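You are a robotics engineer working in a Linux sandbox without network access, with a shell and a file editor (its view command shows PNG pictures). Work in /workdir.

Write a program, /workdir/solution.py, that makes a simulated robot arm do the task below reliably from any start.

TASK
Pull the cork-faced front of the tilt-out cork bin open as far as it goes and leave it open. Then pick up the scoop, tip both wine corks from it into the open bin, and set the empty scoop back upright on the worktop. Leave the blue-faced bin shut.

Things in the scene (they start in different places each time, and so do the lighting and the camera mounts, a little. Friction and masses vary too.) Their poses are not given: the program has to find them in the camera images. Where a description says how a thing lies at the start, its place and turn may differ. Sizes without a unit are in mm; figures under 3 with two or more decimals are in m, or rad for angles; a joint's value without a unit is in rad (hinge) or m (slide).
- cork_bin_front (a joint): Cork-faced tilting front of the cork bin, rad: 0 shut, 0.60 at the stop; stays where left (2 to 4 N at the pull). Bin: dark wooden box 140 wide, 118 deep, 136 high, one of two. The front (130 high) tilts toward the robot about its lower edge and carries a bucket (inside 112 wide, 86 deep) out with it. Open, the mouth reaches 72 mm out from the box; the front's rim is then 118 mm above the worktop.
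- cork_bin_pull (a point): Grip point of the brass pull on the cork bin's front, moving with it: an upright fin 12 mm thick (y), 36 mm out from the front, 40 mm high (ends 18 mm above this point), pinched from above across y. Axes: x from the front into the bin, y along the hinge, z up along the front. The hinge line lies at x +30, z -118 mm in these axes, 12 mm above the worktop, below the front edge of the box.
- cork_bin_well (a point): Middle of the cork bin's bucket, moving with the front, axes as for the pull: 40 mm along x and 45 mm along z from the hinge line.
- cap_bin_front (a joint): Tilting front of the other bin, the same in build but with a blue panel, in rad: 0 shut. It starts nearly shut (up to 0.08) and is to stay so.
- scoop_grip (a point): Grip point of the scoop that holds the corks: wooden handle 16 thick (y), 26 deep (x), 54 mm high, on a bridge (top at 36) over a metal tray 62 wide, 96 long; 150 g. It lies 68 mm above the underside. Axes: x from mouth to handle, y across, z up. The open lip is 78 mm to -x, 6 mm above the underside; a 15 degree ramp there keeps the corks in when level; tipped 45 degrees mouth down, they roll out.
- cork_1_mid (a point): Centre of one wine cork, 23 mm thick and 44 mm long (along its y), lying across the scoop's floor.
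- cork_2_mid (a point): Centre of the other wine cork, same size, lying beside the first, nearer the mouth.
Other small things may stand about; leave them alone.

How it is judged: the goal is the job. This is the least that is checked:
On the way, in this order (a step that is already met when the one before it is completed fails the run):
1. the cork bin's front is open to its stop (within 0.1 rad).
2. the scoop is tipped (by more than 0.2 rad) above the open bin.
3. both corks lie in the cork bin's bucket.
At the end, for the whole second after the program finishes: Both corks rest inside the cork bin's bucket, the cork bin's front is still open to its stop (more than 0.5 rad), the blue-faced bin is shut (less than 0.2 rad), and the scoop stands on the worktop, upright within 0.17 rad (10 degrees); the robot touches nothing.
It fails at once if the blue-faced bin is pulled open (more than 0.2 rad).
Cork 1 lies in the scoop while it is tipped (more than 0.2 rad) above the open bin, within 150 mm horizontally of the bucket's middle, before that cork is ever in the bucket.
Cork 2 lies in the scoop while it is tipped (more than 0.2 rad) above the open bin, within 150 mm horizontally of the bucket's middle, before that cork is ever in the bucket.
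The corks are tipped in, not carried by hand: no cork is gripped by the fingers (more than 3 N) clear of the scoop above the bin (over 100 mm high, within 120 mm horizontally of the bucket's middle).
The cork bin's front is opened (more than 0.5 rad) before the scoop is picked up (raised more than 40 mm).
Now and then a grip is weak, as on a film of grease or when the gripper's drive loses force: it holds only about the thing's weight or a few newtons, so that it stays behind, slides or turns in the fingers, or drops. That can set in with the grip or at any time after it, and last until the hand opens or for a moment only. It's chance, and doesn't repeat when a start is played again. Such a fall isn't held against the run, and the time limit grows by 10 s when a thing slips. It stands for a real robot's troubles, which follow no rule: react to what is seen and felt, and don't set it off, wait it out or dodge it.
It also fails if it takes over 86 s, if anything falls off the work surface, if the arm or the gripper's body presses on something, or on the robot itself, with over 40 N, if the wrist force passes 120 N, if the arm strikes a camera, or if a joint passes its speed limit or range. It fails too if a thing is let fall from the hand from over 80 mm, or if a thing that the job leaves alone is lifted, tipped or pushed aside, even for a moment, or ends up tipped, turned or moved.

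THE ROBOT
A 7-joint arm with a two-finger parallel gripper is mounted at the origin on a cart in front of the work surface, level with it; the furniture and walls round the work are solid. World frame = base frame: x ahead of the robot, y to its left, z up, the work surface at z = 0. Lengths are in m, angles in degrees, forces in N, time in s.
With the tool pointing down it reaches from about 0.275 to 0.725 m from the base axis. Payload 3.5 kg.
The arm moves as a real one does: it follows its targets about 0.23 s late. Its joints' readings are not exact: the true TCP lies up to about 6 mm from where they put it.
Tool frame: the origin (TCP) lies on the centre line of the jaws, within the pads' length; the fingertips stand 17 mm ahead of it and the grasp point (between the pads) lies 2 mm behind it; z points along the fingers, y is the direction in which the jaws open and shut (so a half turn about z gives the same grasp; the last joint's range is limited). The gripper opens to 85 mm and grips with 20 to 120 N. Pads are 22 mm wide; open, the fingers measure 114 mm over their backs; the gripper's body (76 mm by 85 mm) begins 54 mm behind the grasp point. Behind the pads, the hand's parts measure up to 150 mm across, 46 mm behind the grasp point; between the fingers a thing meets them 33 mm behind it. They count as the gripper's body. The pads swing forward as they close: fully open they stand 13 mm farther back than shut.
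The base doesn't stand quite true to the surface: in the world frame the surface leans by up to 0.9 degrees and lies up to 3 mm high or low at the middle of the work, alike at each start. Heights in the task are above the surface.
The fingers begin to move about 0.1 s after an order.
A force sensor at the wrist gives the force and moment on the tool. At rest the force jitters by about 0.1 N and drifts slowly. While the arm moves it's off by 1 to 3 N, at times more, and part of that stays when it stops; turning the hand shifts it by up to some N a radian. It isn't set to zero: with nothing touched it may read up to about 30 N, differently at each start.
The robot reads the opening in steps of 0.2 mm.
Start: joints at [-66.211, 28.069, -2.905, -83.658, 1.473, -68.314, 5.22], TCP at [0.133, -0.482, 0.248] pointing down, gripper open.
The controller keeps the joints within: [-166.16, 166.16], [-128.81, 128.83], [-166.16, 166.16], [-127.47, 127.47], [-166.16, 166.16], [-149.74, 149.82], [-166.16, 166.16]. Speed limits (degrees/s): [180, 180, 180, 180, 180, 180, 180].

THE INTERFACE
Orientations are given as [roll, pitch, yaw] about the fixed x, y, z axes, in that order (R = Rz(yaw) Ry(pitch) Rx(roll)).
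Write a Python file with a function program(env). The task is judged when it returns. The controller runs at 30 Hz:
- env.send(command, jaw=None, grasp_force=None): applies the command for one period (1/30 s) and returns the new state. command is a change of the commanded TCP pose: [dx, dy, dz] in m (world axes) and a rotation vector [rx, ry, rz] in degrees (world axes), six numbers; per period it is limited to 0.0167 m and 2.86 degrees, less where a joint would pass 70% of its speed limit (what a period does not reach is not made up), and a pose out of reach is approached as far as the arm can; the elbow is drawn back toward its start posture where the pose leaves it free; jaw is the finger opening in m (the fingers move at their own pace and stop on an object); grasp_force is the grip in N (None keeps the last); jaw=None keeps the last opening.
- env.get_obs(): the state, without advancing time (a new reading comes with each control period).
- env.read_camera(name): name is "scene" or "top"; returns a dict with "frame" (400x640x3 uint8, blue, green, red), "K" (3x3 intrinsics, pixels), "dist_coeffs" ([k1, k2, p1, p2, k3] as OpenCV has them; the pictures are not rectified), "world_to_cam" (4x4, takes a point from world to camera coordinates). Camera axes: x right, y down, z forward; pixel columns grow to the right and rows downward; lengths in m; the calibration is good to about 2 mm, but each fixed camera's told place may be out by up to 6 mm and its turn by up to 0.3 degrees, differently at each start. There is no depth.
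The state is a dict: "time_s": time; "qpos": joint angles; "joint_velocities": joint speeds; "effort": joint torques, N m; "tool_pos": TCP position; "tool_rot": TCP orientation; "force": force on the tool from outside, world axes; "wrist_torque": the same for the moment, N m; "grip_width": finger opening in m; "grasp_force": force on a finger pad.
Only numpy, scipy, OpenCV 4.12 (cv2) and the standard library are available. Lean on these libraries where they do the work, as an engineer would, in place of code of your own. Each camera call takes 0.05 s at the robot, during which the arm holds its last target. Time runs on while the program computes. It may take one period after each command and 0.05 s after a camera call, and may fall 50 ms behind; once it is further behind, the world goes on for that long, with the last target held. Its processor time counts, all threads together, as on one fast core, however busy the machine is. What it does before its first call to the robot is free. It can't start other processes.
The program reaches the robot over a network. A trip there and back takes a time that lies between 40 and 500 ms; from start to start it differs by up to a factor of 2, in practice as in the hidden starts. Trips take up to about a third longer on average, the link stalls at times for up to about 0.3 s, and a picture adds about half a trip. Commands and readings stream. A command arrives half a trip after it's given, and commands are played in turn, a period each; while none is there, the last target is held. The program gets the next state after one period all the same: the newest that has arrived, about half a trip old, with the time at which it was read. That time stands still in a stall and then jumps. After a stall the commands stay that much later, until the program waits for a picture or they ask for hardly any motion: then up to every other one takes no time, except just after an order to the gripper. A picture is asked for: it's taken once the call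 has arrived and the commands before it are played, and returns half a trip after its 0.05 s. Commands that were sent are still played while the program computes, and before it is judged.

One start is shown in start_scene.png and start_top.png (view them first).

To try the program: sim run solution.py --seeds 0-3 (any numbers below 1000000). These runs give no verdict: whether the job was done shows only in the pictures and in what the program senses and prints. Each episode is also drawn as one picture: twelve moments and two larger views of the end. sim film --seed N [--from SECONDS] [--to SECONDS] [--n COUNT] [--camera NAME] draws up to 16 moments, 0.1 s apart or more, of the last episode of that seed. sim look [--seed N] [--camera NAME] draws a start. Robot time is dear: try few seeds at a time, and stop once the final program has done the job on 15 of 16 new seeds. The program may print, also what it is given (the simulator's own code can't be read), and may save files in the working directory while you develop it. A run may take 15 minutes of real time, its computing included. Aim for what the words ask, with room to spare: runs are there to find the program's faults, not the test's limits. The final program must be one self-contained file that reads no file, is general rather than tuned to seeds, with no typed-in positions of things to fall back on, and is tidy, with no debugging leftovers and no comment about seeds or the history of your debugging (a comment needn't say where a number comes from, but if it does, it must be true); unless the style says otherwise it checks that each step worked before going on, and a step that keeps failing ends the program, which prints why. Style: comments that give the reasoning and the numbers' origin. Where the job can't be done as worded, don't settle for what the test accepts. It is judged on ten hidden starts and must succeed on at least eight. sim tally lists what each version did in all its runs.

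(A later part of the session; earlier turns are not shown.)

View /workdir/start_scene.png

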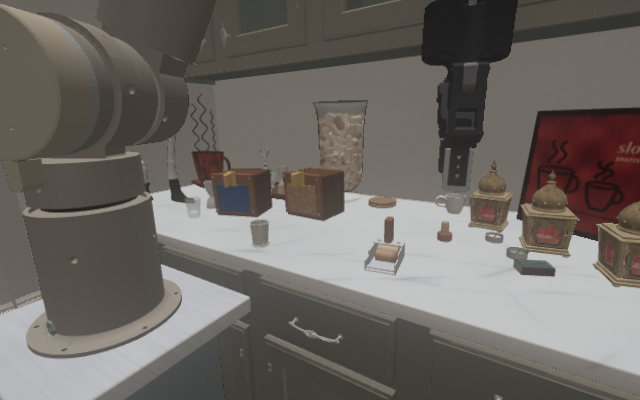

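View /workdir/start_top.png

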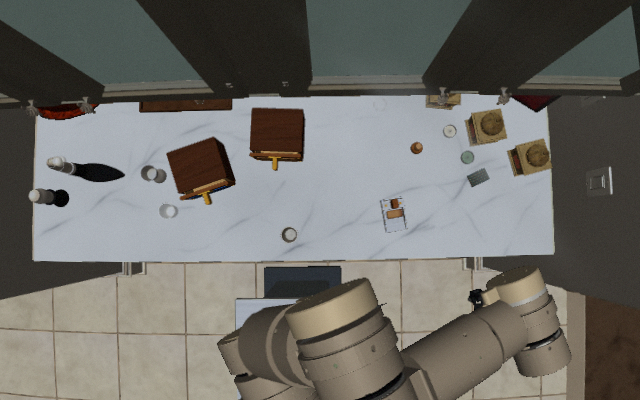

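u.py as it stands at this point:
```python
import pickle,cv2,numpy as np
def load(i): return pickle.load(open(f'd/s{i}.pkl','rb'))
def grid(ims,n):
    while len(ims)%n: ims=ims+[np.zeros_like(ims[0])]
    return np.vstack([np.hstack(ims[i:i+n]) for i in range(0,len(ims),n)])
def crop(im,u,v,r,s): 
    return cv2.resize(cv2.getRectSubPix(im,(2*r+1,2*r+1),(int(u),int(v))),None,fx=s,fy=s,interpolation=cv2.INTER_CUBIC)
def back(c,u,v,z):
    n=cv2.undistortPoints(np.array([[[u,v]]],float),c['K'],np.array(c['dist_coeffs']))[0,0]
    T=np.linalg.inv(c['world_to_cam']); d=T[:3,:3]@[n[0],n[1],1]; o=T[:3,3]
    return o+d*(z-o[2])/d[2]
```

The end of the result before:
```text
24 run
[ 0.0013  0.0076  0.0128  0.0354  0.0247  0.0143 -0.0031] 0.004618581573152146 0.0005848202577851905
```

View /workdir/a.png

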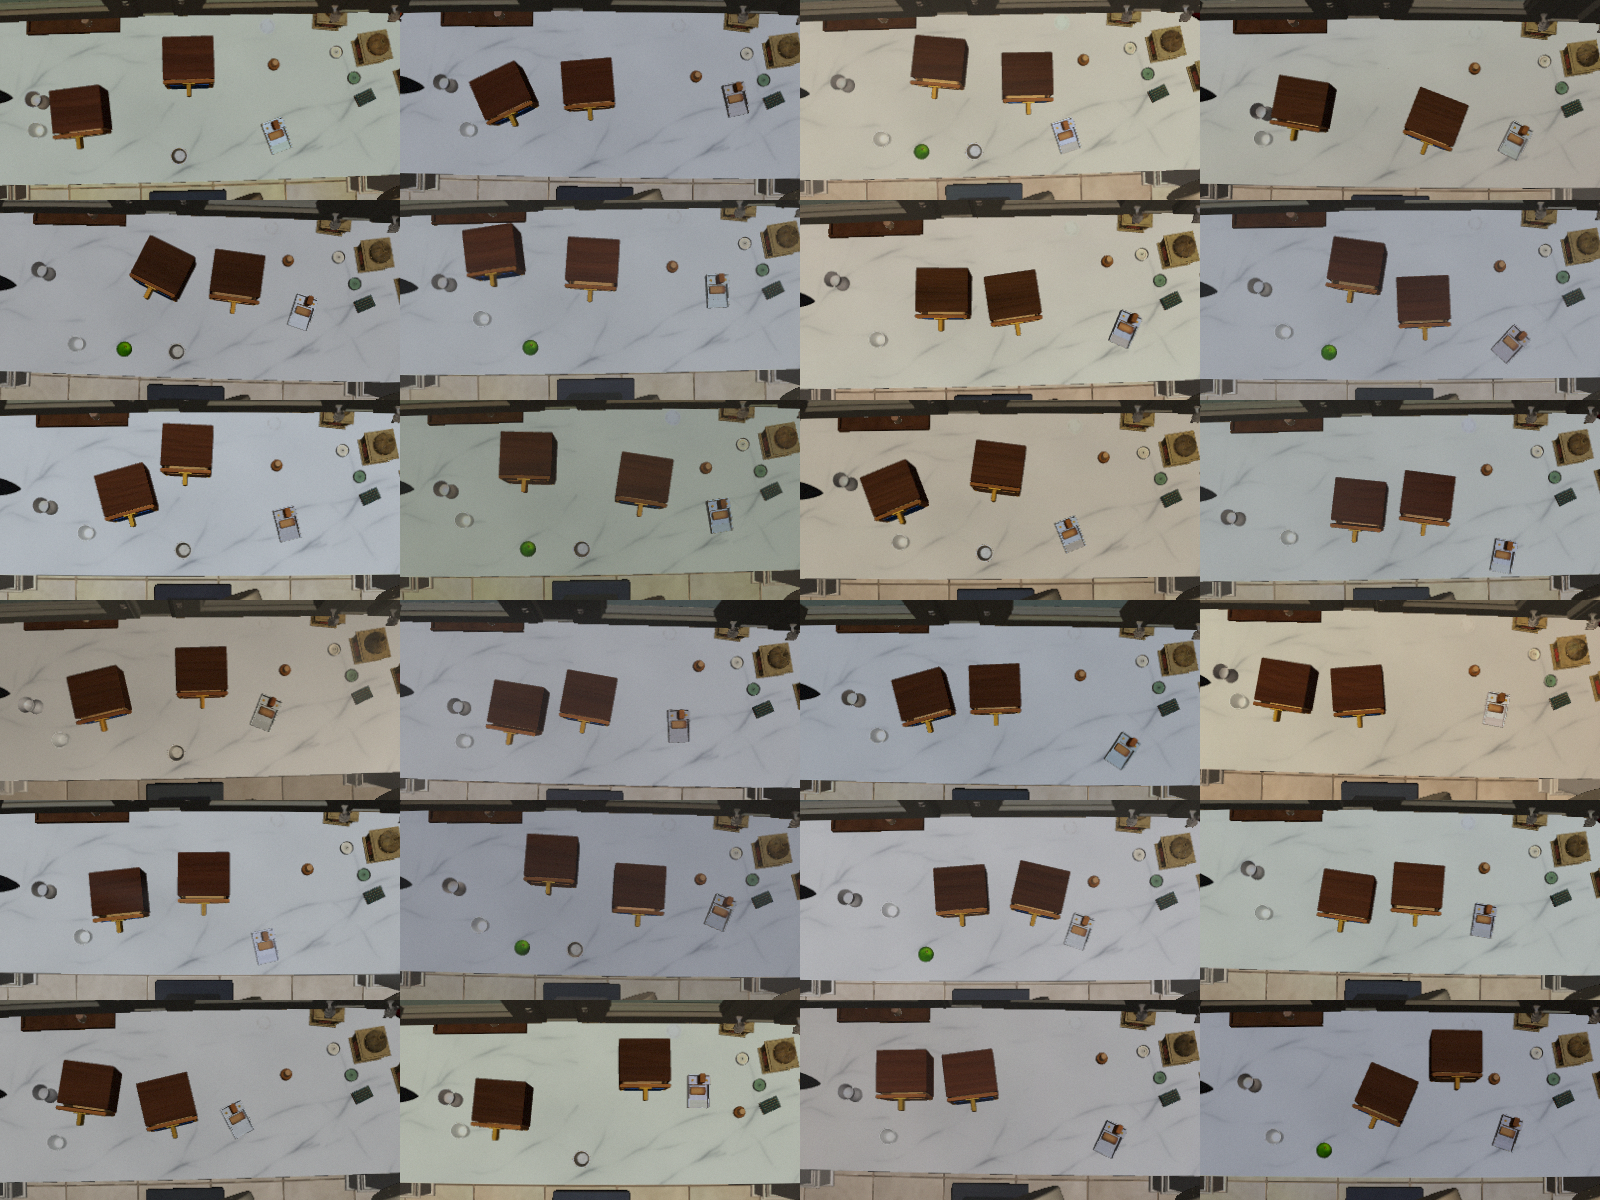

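```bash
cd /workdir; cat > p1.py <<'E'
"""Open the cork bin, tip the scoop's two corks into it and put the scoop back.

Things are located by fitting drawings of them to the camera pictures.  Lengths
are in m and angles in rad.  Sizes come from the task sheet unless a comment
says that they were read off the pictures.
"""
import itertools
from dataclasses import dataclass

import cv2
import numpy as np
from scipy.optimize import least_squares
from scipy.spatial.transform import Rotation


class Failure(Exception):
    """A step did not work, and trying again will not help."""


# ------------------------------------------------------------------ geometry

def shift(x=0.0, y=0.0, z=0.0):
    pose = np.eye(4)
    pose[:3, 3] = x, y, z
    return pose


def yawed(a):
    pose = np.eye(4)
    pose[:2, :2] = [[np.cos(a), -np.sin(a)], [np.sin(a), np.cos(a)]]
    return pose


def leaned(a):
    """Lean the z axis toward -x: this opens a bin and tips the scoop mouth down."""
    pose = np.eye(4)
    pose[0:3:2, 0:3:2] = yawed(a)[:2, :2]
    return pose


inv = np.linalg.inv


def apply(pose, points):
    return np.asarray(points) @ pose[:3, :3].T + pose[:3, 3]


def yaw_of(pose):
    """Heading, taken from the y axis, which stays level when a thing leans."""
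    return np.arctan2(-pose[0, 1], pose[1, 1])


def lean_of(pose):
    return np.arctan2(pose[2, 0], pose[2, 2])


def block(xs, ys, zs):
    """Corners of a box or a rectangle whose extents are given in mm."""
    return np.array(list(itertools.product(xs, ys, zs))) / 1000


# Bin frame: on the worktop under the middle of the hinge, x into the bin.
HINGE = shift(z=0.012)
BIN_TOP = 0.136
OPEN_STOP = 0.60
MOUTH_REACH = 0.072

# Scoop frame: on the underside below the handle, x from mouth to handle.
HANDLE_TOP = 0.090
LIP = shift(-0.078, 0, 0.006)


@dataclass
class Bin:
    pose: np.ndarray
    angle: float

    def front(self, angle=None):
        """Frame that moves with the front, its origin on the hinge line."""
        return self.pose @ HINGE @ leaned(self.angle if angle is None else angle)

    def drawing(self):
        """Convex parts, back to front as seen from above.

        The front's thickness (10 mm) was read off the pictures.
        """
        front = self.front()
        bucket = np.vstack([apply(front, block([0], [-60, 60], [0, 118])),
                            apply(self.pose, block([5], [-60, 60], [125]))])
        return [apply(self.pose, block([0, 118], [-70, 70], [0, 136])),
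                apply(front, block([-10, 0], [-70, 70], [0, 130])),
                bucket,
                apply(self.pose, block([0, 118], [-70, 70], [136])),
                apply(front, block([-10, 0], [-70, 70], [130])),
                apply(front, block([-46, -10], [-6, 6], [96, 136])),
                apply(front, block([-46, -10], [-6, 6], [136]))]


def cork_drawing(x, y):
    """A cork lying across the scoop's floor, in the scoop's frame."""
    a = np.linspace(0, 2 * np.pi, 8, endpoint=False)
    ring = 0.0115 * np.c_[np.cos(a), 0 * a, np.sin(a)] + [x, y, 0.0135]
    return np.vstack([ring + [0, 0.022, 0], ring - [0, 0.022, 0]])


# The walls' heights, the bridge's depth and the rivets were read off the pictures.
TRAY_FLOOR = block([-78, 18], [-31, 31], [2])
TRAY_BACK = block([16, 18], [-31, 31], [0, 33])
TRAY_SIDE = [block([-54, 18], [29, 31], [0, 33]), block([-78, -54], [29, 31], [0, 21])]
BRIDGE = block([-13, 16], [-31, 31], [36])
RIVETS = [block([-2.5, 2.5], [y - 2.5, y + 2.5], [37]) for y in (-21, 21)]
HANDLE = [block([-13, 13], [-8, 8], [36, 88]), block([-12, 12], [-7, 7], [90])]


def scoop_drawing(pose, eye, corks=()):
    """Convex parts of the scoop, back to front as seen from the point `eye`."""
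    near = np.array([1, np.copysign(1, apply(inv(pose), eye)[1]), 1])
    far = near * [1, -1, 1]
    parts = [TRAY_FLOOR, TRAY_BACK, *(wall * far for wall in TRAY_SIDE),
             *(cork_drawing(*cork) for cork in corks),
             *(wall * near for wall in TRAY_SIDE), BRIDGE, *RIVETS, *HANDLE]
    return [apply(pose, part) for part in parts]


# -------------------------------------------------------------------- vision

class Picture:
    """A camera frame, its colours scaled so that the pale worktop is (1, 1, 1).

    `offset` is where this camera sees a point, less where the arm finds it.
    """

    def __init__(self, shot, offset=np.zeros(3), white=None):
        self.K = np.asarray(shot["K"], float)
        self.distortion = np.asarray(shot["dist_coeffs"], float)
        self.from_world = np.asarray(shot["world_to_cam"], float) @ shift(*offset)
        self.eye = inv(self.from_world)[:3, 3]
        self.image = shot["frame"].astype(np.float32)
        if white is None:
            # Most of the surface within the arm's reach is bare worktop.
            spots = block(range(300, 600, 15), range(-500, 300, 15), [0])
            white = np.percentile(self.sample(self.image, spots), 65, axis=0)
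        self.white = white
        self.image /= white.astype(np.float32)

    def project(self, points):
        local = apply(self.from_world, points)
        pixels, _ = cv2.projectPoints(local.reshape(-1, 3), np.zeros(3), np.zeros(3),
                                      self.K, self.distortion)
        return pixels.reshape(*local.shape[:-1], 2)

    def locate(self, pixels, z):
        """World points at height z that are seen at these pixels."""
        flat = cv2.undistortPoints(np.reshape(pixels, (-1, 1, 2)).astype(float),
                                   self.K, self.distortion)[:, 0]
        rays = np.c_[flat, np.ones(len(flat))] @ self.from_world[:3, :3]
        return self.eye + rays * (z - self.eye[2]) / rays[:, 2:]

    def sample(self, image, points):
        u, v = np.moveaxis(np.rint(self.project(points)).astype(int), -1, 0)
        return image[v.clip(0, image.shape[0] - 1), u.clip(0, image.shape[1] - 1)]

    def warm(self):
        """Mask of wood, cork and brass: clearly more red than blue."""
        blue, green, red = cv2.split(self.image)
        return ((red > 1.3 * blue + 0.03) & (red > green)).astype(np.uint8)

    def around(self, points, margin):
        """Pixels (u, v) inside the outline of `points`, grown by `margin` pixels."""
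        mask = np.zeros(self.image.shape[:2], np.uint8)
        hull = cv2.convexHull(np.rint(self.project(points)).astype(np.int32))
        cv2.fillConvexPoly(mask, hull, 1)
        cv2.polylines(mask, [hull], True, 1, 2 * margin + 1)
        return np.argwhere(mask)[:, ::-1]

    def coverage(self, parts, pixels, blur):
        """Share of each pixel that shows the background (row 0) and each part.

        Edges are soft over `blur` pixels, so that a fit varies smoothly with pose.
        """
        corners = np.split(self.project(np.vstack(parts)).astype(np.float32),
                           np.cumsum([len(part) for part in parts])[:-1])
        grid = pixels.T.astype(np.float32)
        shares = np.ones((len(parts) + 1, len(pixels)), np.float32)
        for i in reversed(range(len(parts))):
            hull = cv2.convexHull(corners[i])[:, 0]
            normals = (np.roll(hull, -1, axis=0) - hull)[:, ::-1] * np.float32([-1, 1])
            normals /= np.linalg.norm(normals, axis=1, keepdims=True) + 1e-9
            depth = (normals @ grid - np.sum(normals * hull, 1, keepdims=True)).min(0)
            shares[i + 1] = shares[0] * np.clip(0.5 + depth / blur, 0, 1)
            shares[0] -= shares[i + 1]
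        return shares

    def fit(self, draw, guess, scale, margin=6):
        """Adjust the parameters of `draw` until its parts explain the picture.

        Every part takes the flat colour that suits it best, so the lighting does
        not matter.  `scale` is each parameter's likely error.  Returns the
        parameters and the share of the picture's variance left unexplained.
        """
        guess, scale = np.array(guess, float), np.array(scale)
        pixels = self.around(np.vstack(draw(guess)), margin)
        seen = self.image[pixels[:, 1], pixels[:, 0]].astype(float)

        def residual(x, blur):
            shares = self.coverage(draw(guess + (x - 1) * scale), pixels, blur).astype(float)
            colours = np.linalg.solve(shares @ shares.T + 0.01 * np.eye(len(shares)),
                                      shares @ seen)
            return (shares.T @ colours - seen).ravel()

        x = np.ones(len(guess))
        for blur in (3.0, 1.5):
            result = least_squares(residual, x, args=(blur,), diff_step=0.02,
                                   ftol=1e-3, max_nfev=12)
            guess, x = guess + (result.x - 1) * scale, np.ones(len(guess))
        return guess, np.mean(result.fun ** 2) / np.mean(seen.var(0))


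def fit_bin(top, guess):
    def make(p):
        return Bin(shift(p[0], p[1]) @ yawed(p[2]), p[3])

    start = [*guess.pose[:2, 3], yaw_of(guess.pose), guess.angle]
    found, misfit = top.fit(lambda p: make(p).drawing(), start, [0.004, 0.004, 0.05, 0.03])
    return make(found), misfit


def find_bins(top):
    """The two bins: the two largest patches of wood, each with its pull toward us."""
    wood = cv2.morphologyEx(top.warm(), cv2.MORPH_CLOSE, np.ones((3, 3)))
    # Only dark wood within reach counts; this leaves out the floor and the arm.
    reach = top.around(block([300, 750], [-600, 600], [136]), 0)
    mask = np.zeros_like(wood)
    mask[reach[:, 1], reach[:, 0]] = 1
    depth = cv2.distanceTransform(wood & mask & (top.image[..., 0] < 0.5), cv2.DIST_L2, 5)
    bins = []
    for _ in range(2):
        _, radius, _, peak = cv2.minMaxLoc(cv2.blur(depth, (9, 9)))
        cv2.circle(depth, peak, 40, 0, -1)  # a bin is about 55 pixels wide
        middle = top.locate(peak, BIN_TOP)[0]
        guesses = [Bin(shift(*middle[:2]) @ yawed(yaw) @ shift(-0.055), 0.04)
                   for yaw in (-0.3, 0.3)]
        found, misfit = min((fit_bin(top, guess) for guess in guesses), key=lambda f: f[1])
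        print('bin misfit',round(misfit,3),round(radius,1),end=' ') #DBG
        if misfit > 0.2:
            raise Failure("could not find both bins in the top picture")
        bins.append(found)
    return bins


def blueness(scene, bin_):
    """Share of the front's panel that looks blue."""
    panel = apply(bin_.front(), block([-10], range(-40, 41, 8), range(25, 86, 8)))
    blue, _, red = scene.sample(scene.image, panel).T
    return np.mean(blue > 1.2 * red)


def fit_scoop(top, guess):
    """Refine the pose of the standing scoop; the visible cork may lie off centre."""
    def make(p):
        return shift(p[0], p[1]) @ yawed(p[2])

    found, misfit = top.fit(lambda p: scoop_drawing(make(p), top.eye, [p[3:]]),
                            [*guess[:2, 3], yaw_of(guess), -0.025, 0],
                            [0.003, 0.003, 0.08, 0.003, 0.003], margin=3)
    return make(found), misfit


def find_scoop(top, scene):
    """The standing scoop: a small upright piece of wood with a cork before it."""
    warm = top.warm()
    _, labels, stats, _ = cv2.connectedComponentsWithStats(warm)
    area = stats[labels, cv2.CC_STAT_AREA]
    # Handle and corks cover 60 to 400 pixels; a bin covers more than 2000.
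    spots = top.locate(np.argwhere((area > 30) & (area < 600))[:, ::-1], HANDLE_TOP)
    spots = spots[(spots[:, 0] > 0.27) & (np.hypot(*spots[:, :2].T) < 0.8)] * [1, 1, 0]
    # The scene camera shows which of these are as tall as the handle; 2 pixels of
    # slack allow for the cameras' disagreement.
    tall = scene.sample(cv2.dilate(scene.warm(), np.ones((5, 5))),
                        spots[:, None] + block([0], [0], range(48, 84, 5))).mean(1)
    solid = top.sample(warm, spots[:, None] + block([-4, 4], [-4, 4], [40, 90])).mean(1)
    spots = spots[(tall > 0.8) & (solid > 0.8)]
    if not len(spots):
        raise Failure("could not find the scoop standing on the worktop")
    handle = block([-10, 0, 10], [-5, 5], [38, 90])
    cork = block([-31, -20], [-16, 0, 16], [18])
    bare = np.vstack([block([22], [-20, 0, 20], [60]), block([-70], [-20, 0, 20], [5]),
                      block([-40, -25, -7, 8], [-32, 32], [25])])
    guesses = []
    for yaw in np.radians(range(-180, 180, 10)):
        on_handle, on_cork, on_bare = (
            top.sample(warm, spots[:, None] + apply(yawed(yaw), points)).mean(1)
            for points in (handle, cork, bare))
        score = on_handle + on_cork - on_bare
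        guesses.append((score.max(), shift(*spots[score.argmax()]) @ yawed(yaw)))
    guesses.sort(key=lambda guess: -guess[0])
    pose, misfit = min((fit_scoop(top, guess) for _, guess in guesses[:3]),
                       key=lambda f: f[1])
    print('scoop misfit',round(misfit,3),round(guesses[0][0],2),end=' ') #DBG
    if misfit > 0.4:
        raise Failure("could not find the scoop standing on the worktop")
    return pose
E
cat > tv.py <<'E'
import os; os.environ['OPENBLAS_NUM_THREADS']='1'
from u import *
from p1 import *
import time
def over(pic,parts,r,s):
    c=np.rint(pic.project(np.vstack(parts)).mean(0)); im=crop((pic.image*200).clip(0,255).astype('u1'),*c,r,s)
    for p in parts: cv2.polylines(im,[cv2.convexHull((((pic.project(p)-c+r+.5)*s-.5)*16).astype('i4'))],True,(0,255,0),1,cv2.LINE_AA,4)
    return im
if __name__=='__main__':
  A=[];B=[];out=[]
  for i in range(32):
    d=load(i); t0=time.process_time(); top,sc=Picture(d['top']),Picture(d['scene'])
    bs=sorted(find_bins(top),key=lambda b:blueness(sc,b)); t1=time.process_time(); s=find_scoop(top,sc)
    print(i,[round(float(blueness(sc,b)),2) for b in bs],bs[0].pose[:2,3].round(3),round(np.degrees(yaw_of(bs[0].pose))),round(bs[0].angle,3),round(bs[1].angle,3),'|',s[:2,3].round(3),round(np.degrees(yaw_of(s))),'t',round(t1-t0,2),round(time.process_time()-t1,2))
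    A.append(over(top,bs[0].drawing(),42,4));B.append(over(top,scoop_drawing(s,top.eye),24,4)); out.append((bs[0].pose,bs[0].angle,bs[1].pose,s))
  cv2.imwrite('a.png',grid(A[:12],4));cv2.imwrite('b.png',grid(B,8)); pickle.dump(out,open('d/poses.pkl','wb'))
E
python3 tv.py
```

View /workdir/a.png

View /workdir/b.png

```text
bin misfit 0.033 24.0 bin misfit 0.036 20.8 scoop misfit 0.125 2.0 0 [0.0, 0.92] [0.439 0.187] -10 0.068 0.044 | [ 0.409 -0.186] 20 t 0.41 0.21
bin misfit 0.041 23.6 bin misfit 0.03 23.0 scoop misfit 0.153 1.92 1 [0.0, 0.97] [ 0.457 -0.011] 9 0.055 0.039 | [ 0.467 -0.231] -12 t 0.37 0.23
bin misfit 0.028 22.0 bin misfit 0.033 19.8 scoop misfit 0.184 2.0 2 [0.0, 0.99] [0.499 0.036] -8 0.035 0.004 | [ 0.458 -0.35 ] -8 t 0.33 0.23
bin misfit 0.044 22.8 bin misfit 0.062 22.4 scoop misfit 0.179 1.92 3 [0.0, 1.0] [ 0.492 -0.041] 2 0.163 0.115 | [ 0.478 -0.376] 7 t 0.35 0.2
bin misfit 0.038 23.8 bin misfit 0.047 23.1 scoop misfit 0.15 1.92 4 [0.0, 1.0] [0.537 0.056] -8 0.013 0.106 | [ 0.538 -0.309] 24 t 0.35 0.2
bin misfit 0.039 22.8 bin misfit 0.042 22.4 scoop misfit 0.102 1.93 5 [0.0, 1.0] [ 0.487 -0.057] -5 0.17 0.033 | [ 0.402 -0.421] 8 t 0.26 0.21
bin misfit 0.063 21.9 bin misfit 0.02 21.7 scoop misfit 0.125 1.85 6 [0.0, 1.0] [0.444 0.219] -2 -0.008 -0.004 | [ 0.581 -0.404] 18 t 0.38 0.23
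bin misfit 0.04 23.4 bin misfit 0.11 23.0 scoop misfit 0.113 1.83 7 [0.0, 1.0] [ 0.484 -0.054] -5 0.153 0.003 | [ 0.356 -0.383] -23 t 0.33 0.2
bin misfit 0.051 22.7 bin misfit 0.024 22.0 scoop misfit 0.131 1.83 8 [0.0, 1.0] [0.412 0.256] 5 0.055 0.005 | [ 0.417 -0.287] 18 t 0.33 0.34
bin misfit 0.033 22.8 bin misfit 0.03 22.3 scoop misfit 0.131 1.83 9 [0.0, 1.0] [ 0.476 -0.019] 5 0.087 0.015 | [ 0.53 -0.44] 12 t 0.34 0.19
bin misfit 0.039 20.0 bin misfit 0.024 19.7 scoop misfit 0.146 1.92 10 [0.0, 1.0] [0.538 0.089] -7 0.058 0.049 | [ 0.405 -0.266] 15 t 0.26 0.18
bin misfit 0.026 22.5 bin misfit 0.04 20.3 scoop misfit 0.176 2.0 11 [0.0, 0.99] [0.432 0.216] -9 0.042 0.037 | [ 0.416 -0.405] -27 t 0.34 0.16
bin misfit 0.04 22.8 bin misfit 0.031 21.6 scoop misfit 0.186 1.92 12 [0.0, 0.49] [ 0.498 -0.162] -6 0.179 -0.016 | [ 0.492 -0.377] -18 t 0.23 0.17
bin misfit 0.042 23.4 bin misfit 0.235 22.4 
Traceback (most recent call last):
  File "/workdir/tv.py", line 13, in <module>
    bs=sorted(find_bins(top),key=lambda b:blueness(sc,b)); t1=time.process_time(); s=find_scoop(top,sc)
              ~~~~~~~~~^^^^^
  File "/workdir/p1.py", line 246, in find_bins
    raise Failure("could not find both bins in the top picture")
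p1.Failure: could not find both bins in the top picture
```

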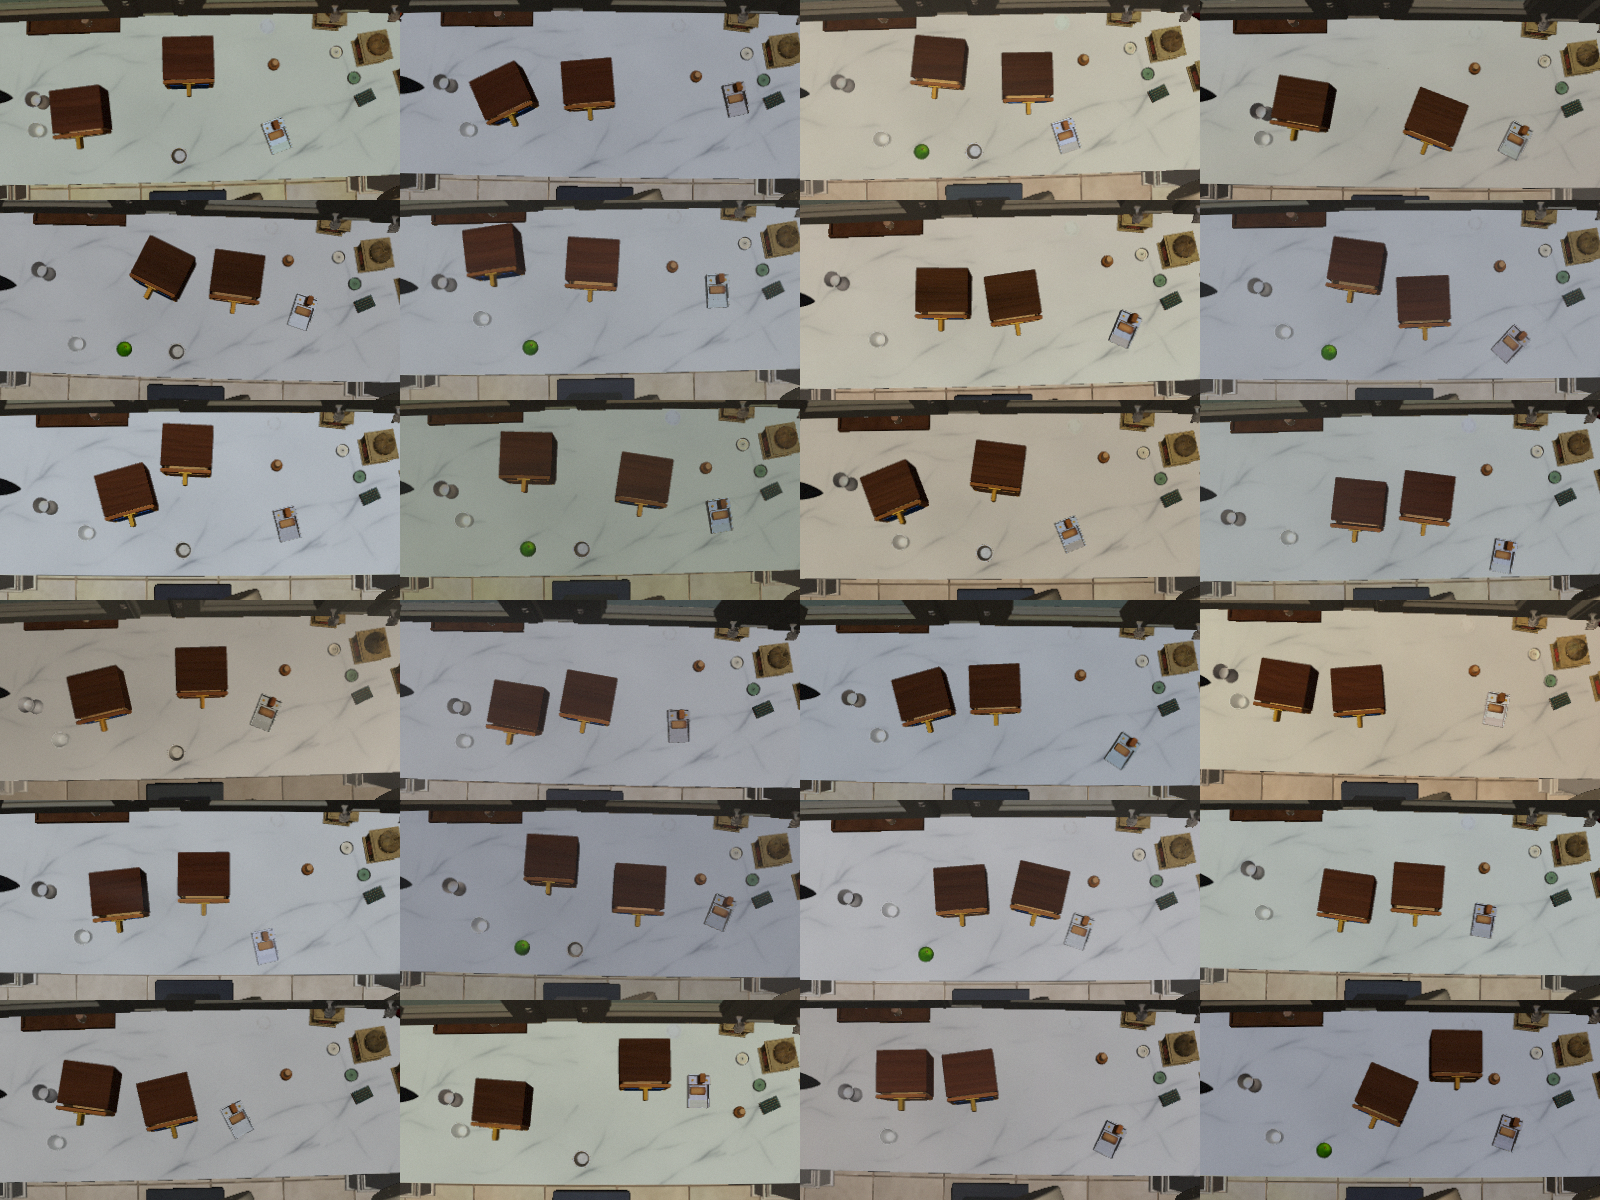

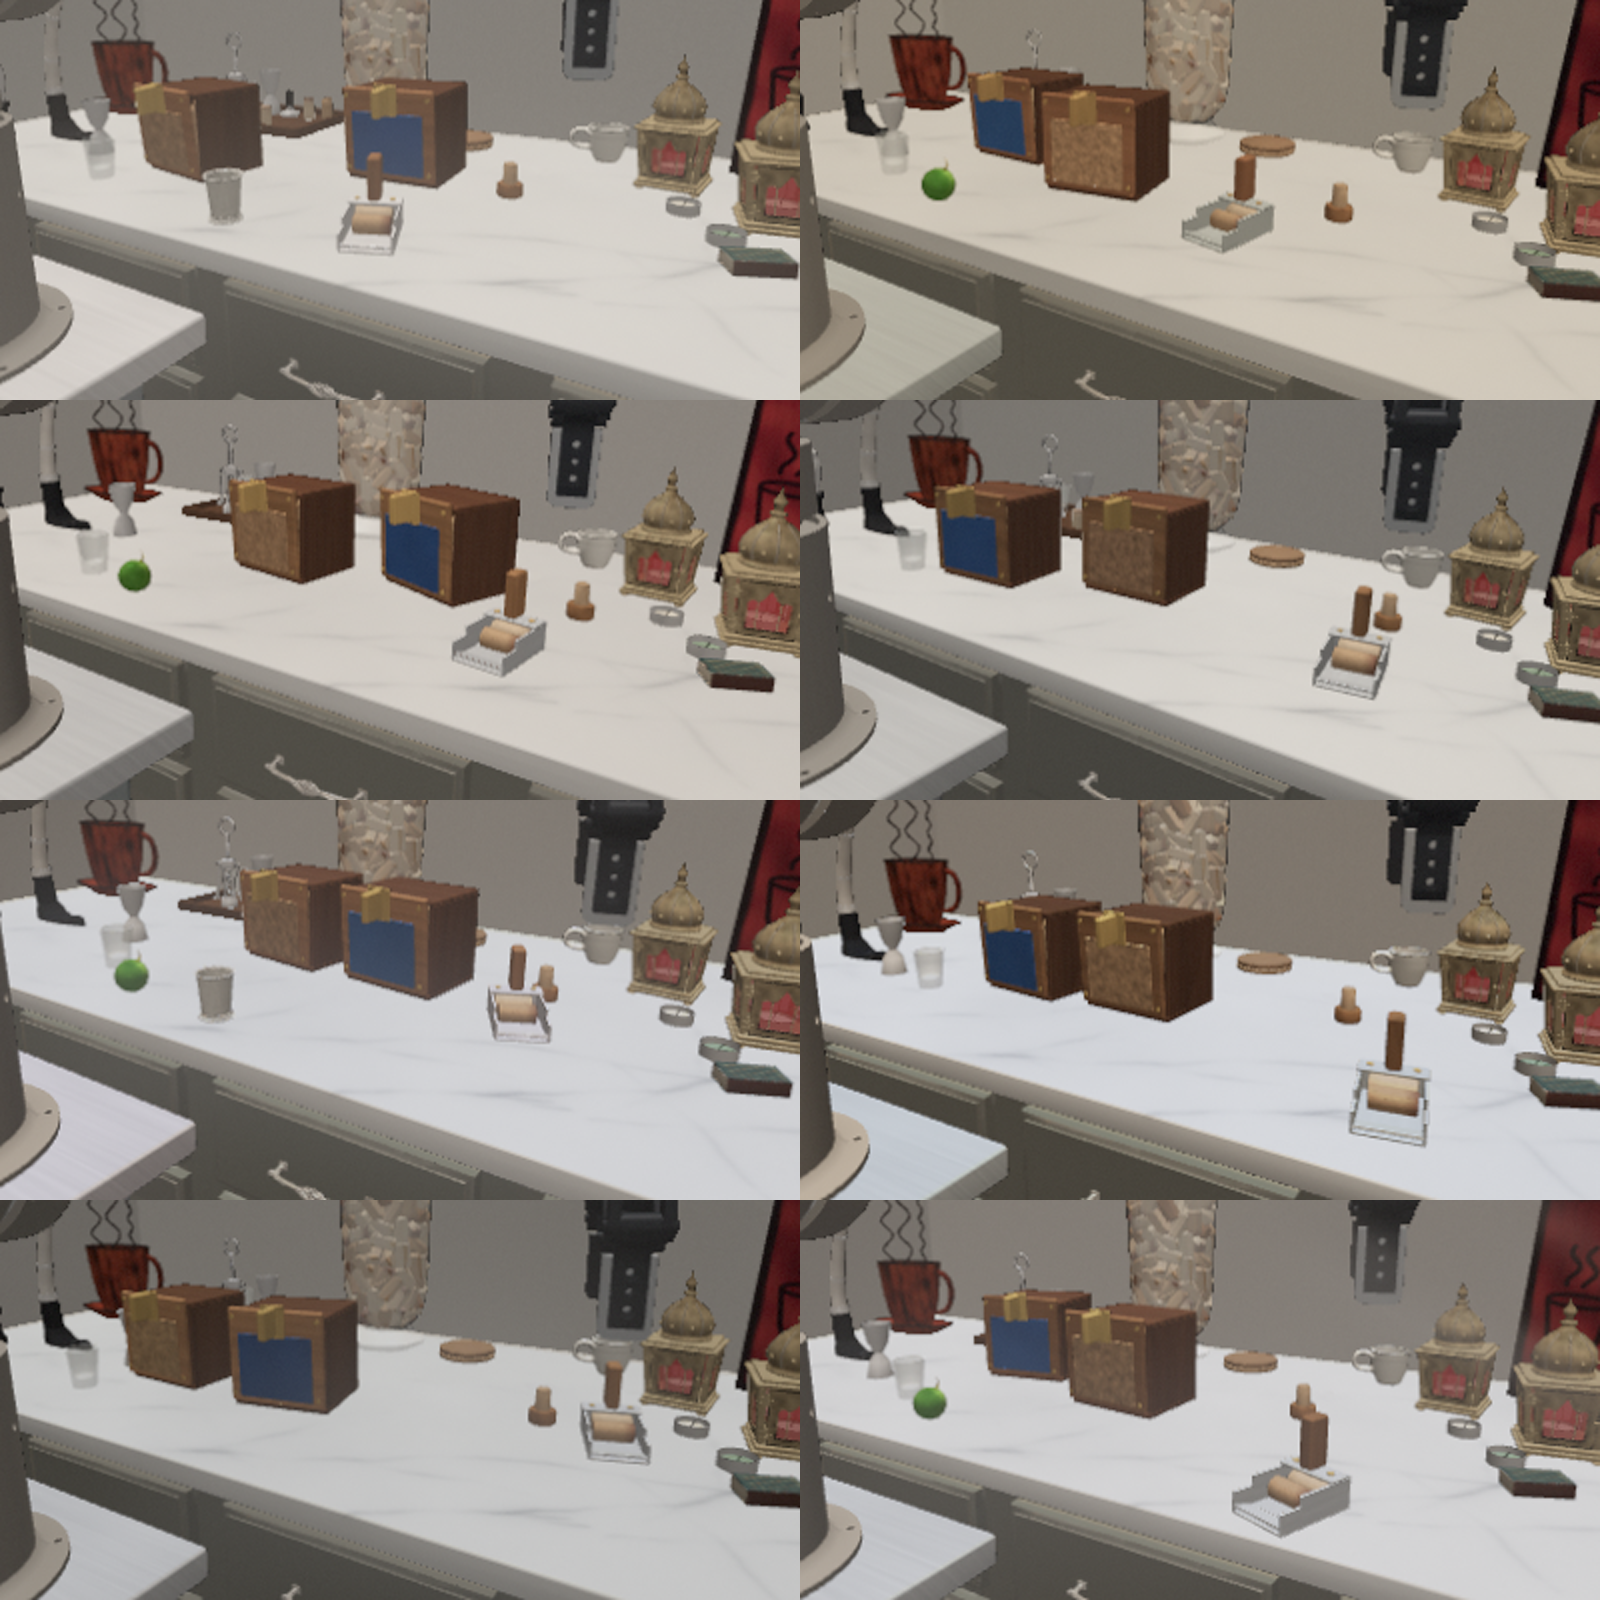

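```bash
cd /workdir; python3 - <<'E'
s=open('p1.py').read()
a=s.index('    def fit(self'); b=s.index('def fit_bin')
s=s[:a]+'''    def fit(self, draw, guess, scale, margin=6, palette=None):
        """Adjust the parameters of `draw` until its parts explain the picture.

        Every part takes the flat colour that suits it best, so the lighting does
        not matter.  A `palette` fixes the colours in the first, coarse pass, which
        keeps a badly placed part from posing as background.  `scale` is each
        parameter's likely error.  Returns the parameters and the share of the
        picture's variance that is left unexplained.
        """
        guess, scale = np.array(guess, float), np.array(scale)

        def residual(x, blur, colours):
            shares = self.coverage(draw(guess + (x - 1) * scale), pixels, blur).astype(float)
            if colours is None:
                colours = np.linalg.solve(shares @ shares.T + 0.01 * np.eye(len(shares)),
                                          shares @ seen)
            self.col=colours #DBG
            return (shares.T @ colours - seen).ravel()

        for stage in ((3.0, palette), (1.5, None)):
            pixels = self.around(np.vstack(draw(guess)), margin)
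            seen = self.image[pixels[:, 1], pixels[:, 0]].astype(float)
            result = least_squares(residual, np.ones(len(guess)), args=stage,
                                   diff_step=0.02, ftol=1e-3, max_nfev=15)
            guess = guess + (result.x - 1) * scale
        return guess, np.mean(result.fun ** 2) / np.mean(seen.var(0))


'''+s[b:]
s=s.replace("[0.004, 0.004, 0.05, 0.03])","[0.004, 0.004, 0.05, 0.03],\n                            palette=BIN_PALETTE)")
s=s.replace("MOUTH_REACH = 0.072\n","""MOUTH_REACH = 0.072
# Rough colours (blue, green, red) of the worktop and of the parts in Bin.drawing,
# read off the top camera's pictures.
BIN_PALETTE = np.array([[1, 1, 1], [0.1, 0.1, 0.15], [0.15, 0.15, 0.25], [0.3, 0.45, 0.6],
                        [0.1, 0.18, 0.35], [0.2, 0.35, 0.6], [0.2, 0.35, 0.45],
                        [0.3, 0.7, 0.95]])
""")
s=s.replace("if misfit > 0.2:","if misfit > 0.4:")
open('p1.py','w').write(s)
E
python3 tv.py
```

View /workdir/a.png

View /workdir/b.png

```text
bin misfit 0.031 24.0 bin misfit 0.033 20.8 scoop misfit 0.125 2.0 0 [0.0, 0.92] [0.439 0.187] -10 0.068 0.044 | [ 0.409 -0.186] 20 t 0.38 0.19
bin misfit 0.041 23.6 bin misfit 0.02 23.0 scoop misfit 0.154 1.92 1 [0.0, 0.95] [ 0.457 -0.011] 9 -0.008 0.04 | [ 0.467 -0.231] -12 t 0.34 0.22
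bin misfit 0.029 22.0 bin misfit 0.034 19.8 scoop misfit 0.182 2.0 2 [0.0, 0.99] [0.499 0.036] -8 0.036 0.004 | [ 0.458 -0.35 ] -8 t 0.35 0.22
bin misfit 0.025 22.8 bin misfit 0.043 22.4 scoop misfit 0.18 1.92 3 [0.0, 1.0] [ 0.492 -0.042] 2 -0.003 0.032 | [ 0.478 -0.375] 7 t 0.37 0.2
bin misfit 0.039 23.8 bin misfit 0.034 23.1 scoop misfit 0.153 1.92 4 [0.0, 1.0] [0.537 0.056] -8 0.002 0.048 | [ 0.538 -0.309] 24 t 0.38 0.19
bin misfit 0.024 22.8 bin misfit 0.039 22.4 scoop misfit 0.113 1.93 5 [0.0, 1.0] [ 0.487 -0.058] -4 0.06 0.034 | [ 0.402 -0.421] 8 t 0.35 0.23
bin misfit 0.058 21.9 bin misfit 0.02 21.7 scoop misfit 0.127 1.85 6 [0.0, 1.0] [0.444 0.219] -2 -0.008 -0.004 | [ 0.581 -0.404] 18 t 0.36 0.22
bin misfit 0.025 23.4 bin misfit 0.142 23.0 scoop misfit 0.114 1.83 7 [0.0, 1.0] [ 0.483 -0.054] -5 0.013 0.001 | [ 0.356 -0.383] -23 t 0.39 0.19
bin misfit 0.068 22.7 bin misfit 0.024 22.0 scoop misfit 0.131 1.83 8 [0.0, 1.0] [0.412 0.256] 6 0.026 0.005 | [ 0.417 -0.287] 18 t 0.32 0.32
bin misfit 0.023 22.8 bin misfit 0.03 22.3 scoop misfit 0.135 1.83 9 [0.0, 1.0] [ 0.476 -0.019] 5 0.015 0.015 | [ 0.53 -0.44] 12 t 0.32 0.18
bin misfit 0.035 20.0 bin misfit 0.024 19.7 scoop misfit 0.148 1.92 10 [0.0, 1.0] [0.538 0.089] -7 0.06 0.049 | [ 0.405 -0.266] 15 t 0.35 0.19
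bin misfit 0.026 22.5 bin misfit 0.071 20.3 scoop misfit 0.18 2.0 11 [0.0, 0.99] [0.432 0.216] -9 0.041 0.014 | [ 0.416 -0.405] -27 t 0.39 0.19
bin misfit 0.027 22.8 bin misfit 0.032 21.6 scoop misfit 0.188 1.92 12 [0.0, 0.49] [ 0.498 -0.162] -6 0.043 -0.017 | [ 0.492 -0.377] -18 t 0.29 0.18
bin misfit 0.023 23.4 bin misfit 0.272 22.4 scoop misfit 0.142 1.92 13 [0.0, 1.0] [ 0.524 -0.033] -5 0.065 0.004 | [ 0.533 -0.392] 1 t 0.34 0.17
bin misfit 0.034 23.7 bin misfit 0.022 23.2 scoop misfit 0.16 1.92 14 [0.0, 1.0] [ 0.448 -0.101] 7 0.027 0.047 | [ 0.441 -0.428] -26 t 0.34 0.23
bin misfit 0.033 23.4 bin misfit 0.024 21.3 scoop misfit 0.132 1.75 15 [0.0, 0.99] [0.526 0.069] -9 0.062 0.06 | [ 0.383 -0.39 ] -44 t 0.37 0.19
bin misfit 0.027 23.1 bin misfit 0.03 22.0 scoop misfit 0.115 2.0 16 [0.0, 1.0] [ 0.561 -0.025] -3 0.042 -0.006 | [ 0.438 -0.309] 13 t 0.4 0.21
bin misfit 0.029 23.8 bin misfit 0.024 22.6 scoop misfit 0.147 1.6 17 [0.0, 1.0] [0.532 0.139] -3 -0.026 -0.004 | [ 0.45  -0.398] 7 t 0.39 0.2
bin misfit 0.02 22.8 bin misfit 0.067 21.8 scoop misfit 0.154 1.75 18 [0.0, 1.0] [ 0.524 -0.039] -8 -0.003 0.001 | [ 0.421 -0.24 ] 19 t 0.38 0.2
bin misfit 0.027 20.8 bin misfit 0.034 20.1 scoop misfit 0.135 1.92 19 [0.0, 0.98] [ 0.442 -0.13 ] -8 0.068 0.066 | [ 0.357 -0.367] -13 t 0.33 0.17
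bin misfit 0.023 22.9 bin misfit 0.028 22.9 scoop misfit 0.142 1.92 20 [0.0, 1.0] [ 0.505 -0.091] 1 0.016 0.037 | [ 0.473 -0.287] -23 t 0.38 0.21
bin misfit 0.023 22.4 bin misfit 0.024 22.0 scoop misfit 0.128 1.92 21 [0.0, 1.0] [0.429 0.168] -8 0.054 0.007 | [ 0.474 -0.301] 3 t 0.35 0.23
bin misfit 0.035 22.4 bin misfit 0.024 20.4 scoop misfit 0.121 1.92 22 [0.0, 1.0] [ 0.478 -0.053] 3 0.025 0.031 | [ 0.386 -0.441] -34 t 0.35 0.25
bin misfit 0.025 22.4 bin misfit 0.041 20.2 scoop misfit 0.198 2.0 23 [0.0, 1.0] [0.457 0.243] -8 0.033 0.012 | [ 0.49  -0.375] -8 t 0.35 0.22
bin misfit 0.026 23.3 bin misfit 0.041 22.9 scoop misfit 0.114 1.92 24 [0.0, 1.0] [ 0.477 -0.058] 0 0.027 0.054 | [ 0.371 -0.227] 11 t 0.41 0.19
bin misfit 0.025 22.9 bin misfit 0.025 19.8 scoop misfit 0.16 2.0 25 [0.0, 0.99] [0.524 0.059] -2 -0.012 0.038 | [ 0.475 -0.444] -22 t 0.37 0.19
bin misfit 0.026 22.4 bin misfit 0.024 22.3 scoop misfit 0.15 1.83 26 [0.0, 1.0] [0.457 0.037] 4 -0.004 0.019 | [ 0.426 -0.302] -20 t 0.34 0.35
bin misfit 0.025 20.8 bin misfit 0.024 20.1 scoop misfit 0.142 1.92 27 [0.0, 1.0] [ 0.455 -0.125] -3 0.07 0.031 | [ 0.453 -0.331] -8 t 0.34 0.26
bin misfit 0.022 22.7 bin misfit 0.071 20.8 scoop misfit 0.163 2.0 28 [0.0, 0.99] [0.468 0.237] -9 0.056 0.009 | [ 0.457 -0.171] 25 t 0.37 0.22
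bin misfit 0.027 22.7 bin misfit 0.033 22.3 scoop misfit 0.169 1.76 29 [0.0, 0.99] [0.43  0.218] -4 -0.007 0.033 | [ 0.562 -0.346] -1 t 0.32 0.2
bin misfit 0.038 23.7 bin misfit 0.023 21.9 scoop misfit 0.15 2.0 30 [0.0, 1.0] [0.478 0.207] 2 0.015 0.002 | [ 0.391 -0.395] -25 t 0.39 0.28
bin misfit 0.026 23.5 bin misfit 0.021 22.5 scoop misfit 0.162 1.67 31 [0.0, 1.0] [ 0.558 -0.225] -1 -0.001 0.047 | [ 0.424 -0.396] -20 t 0.33 0.23
```

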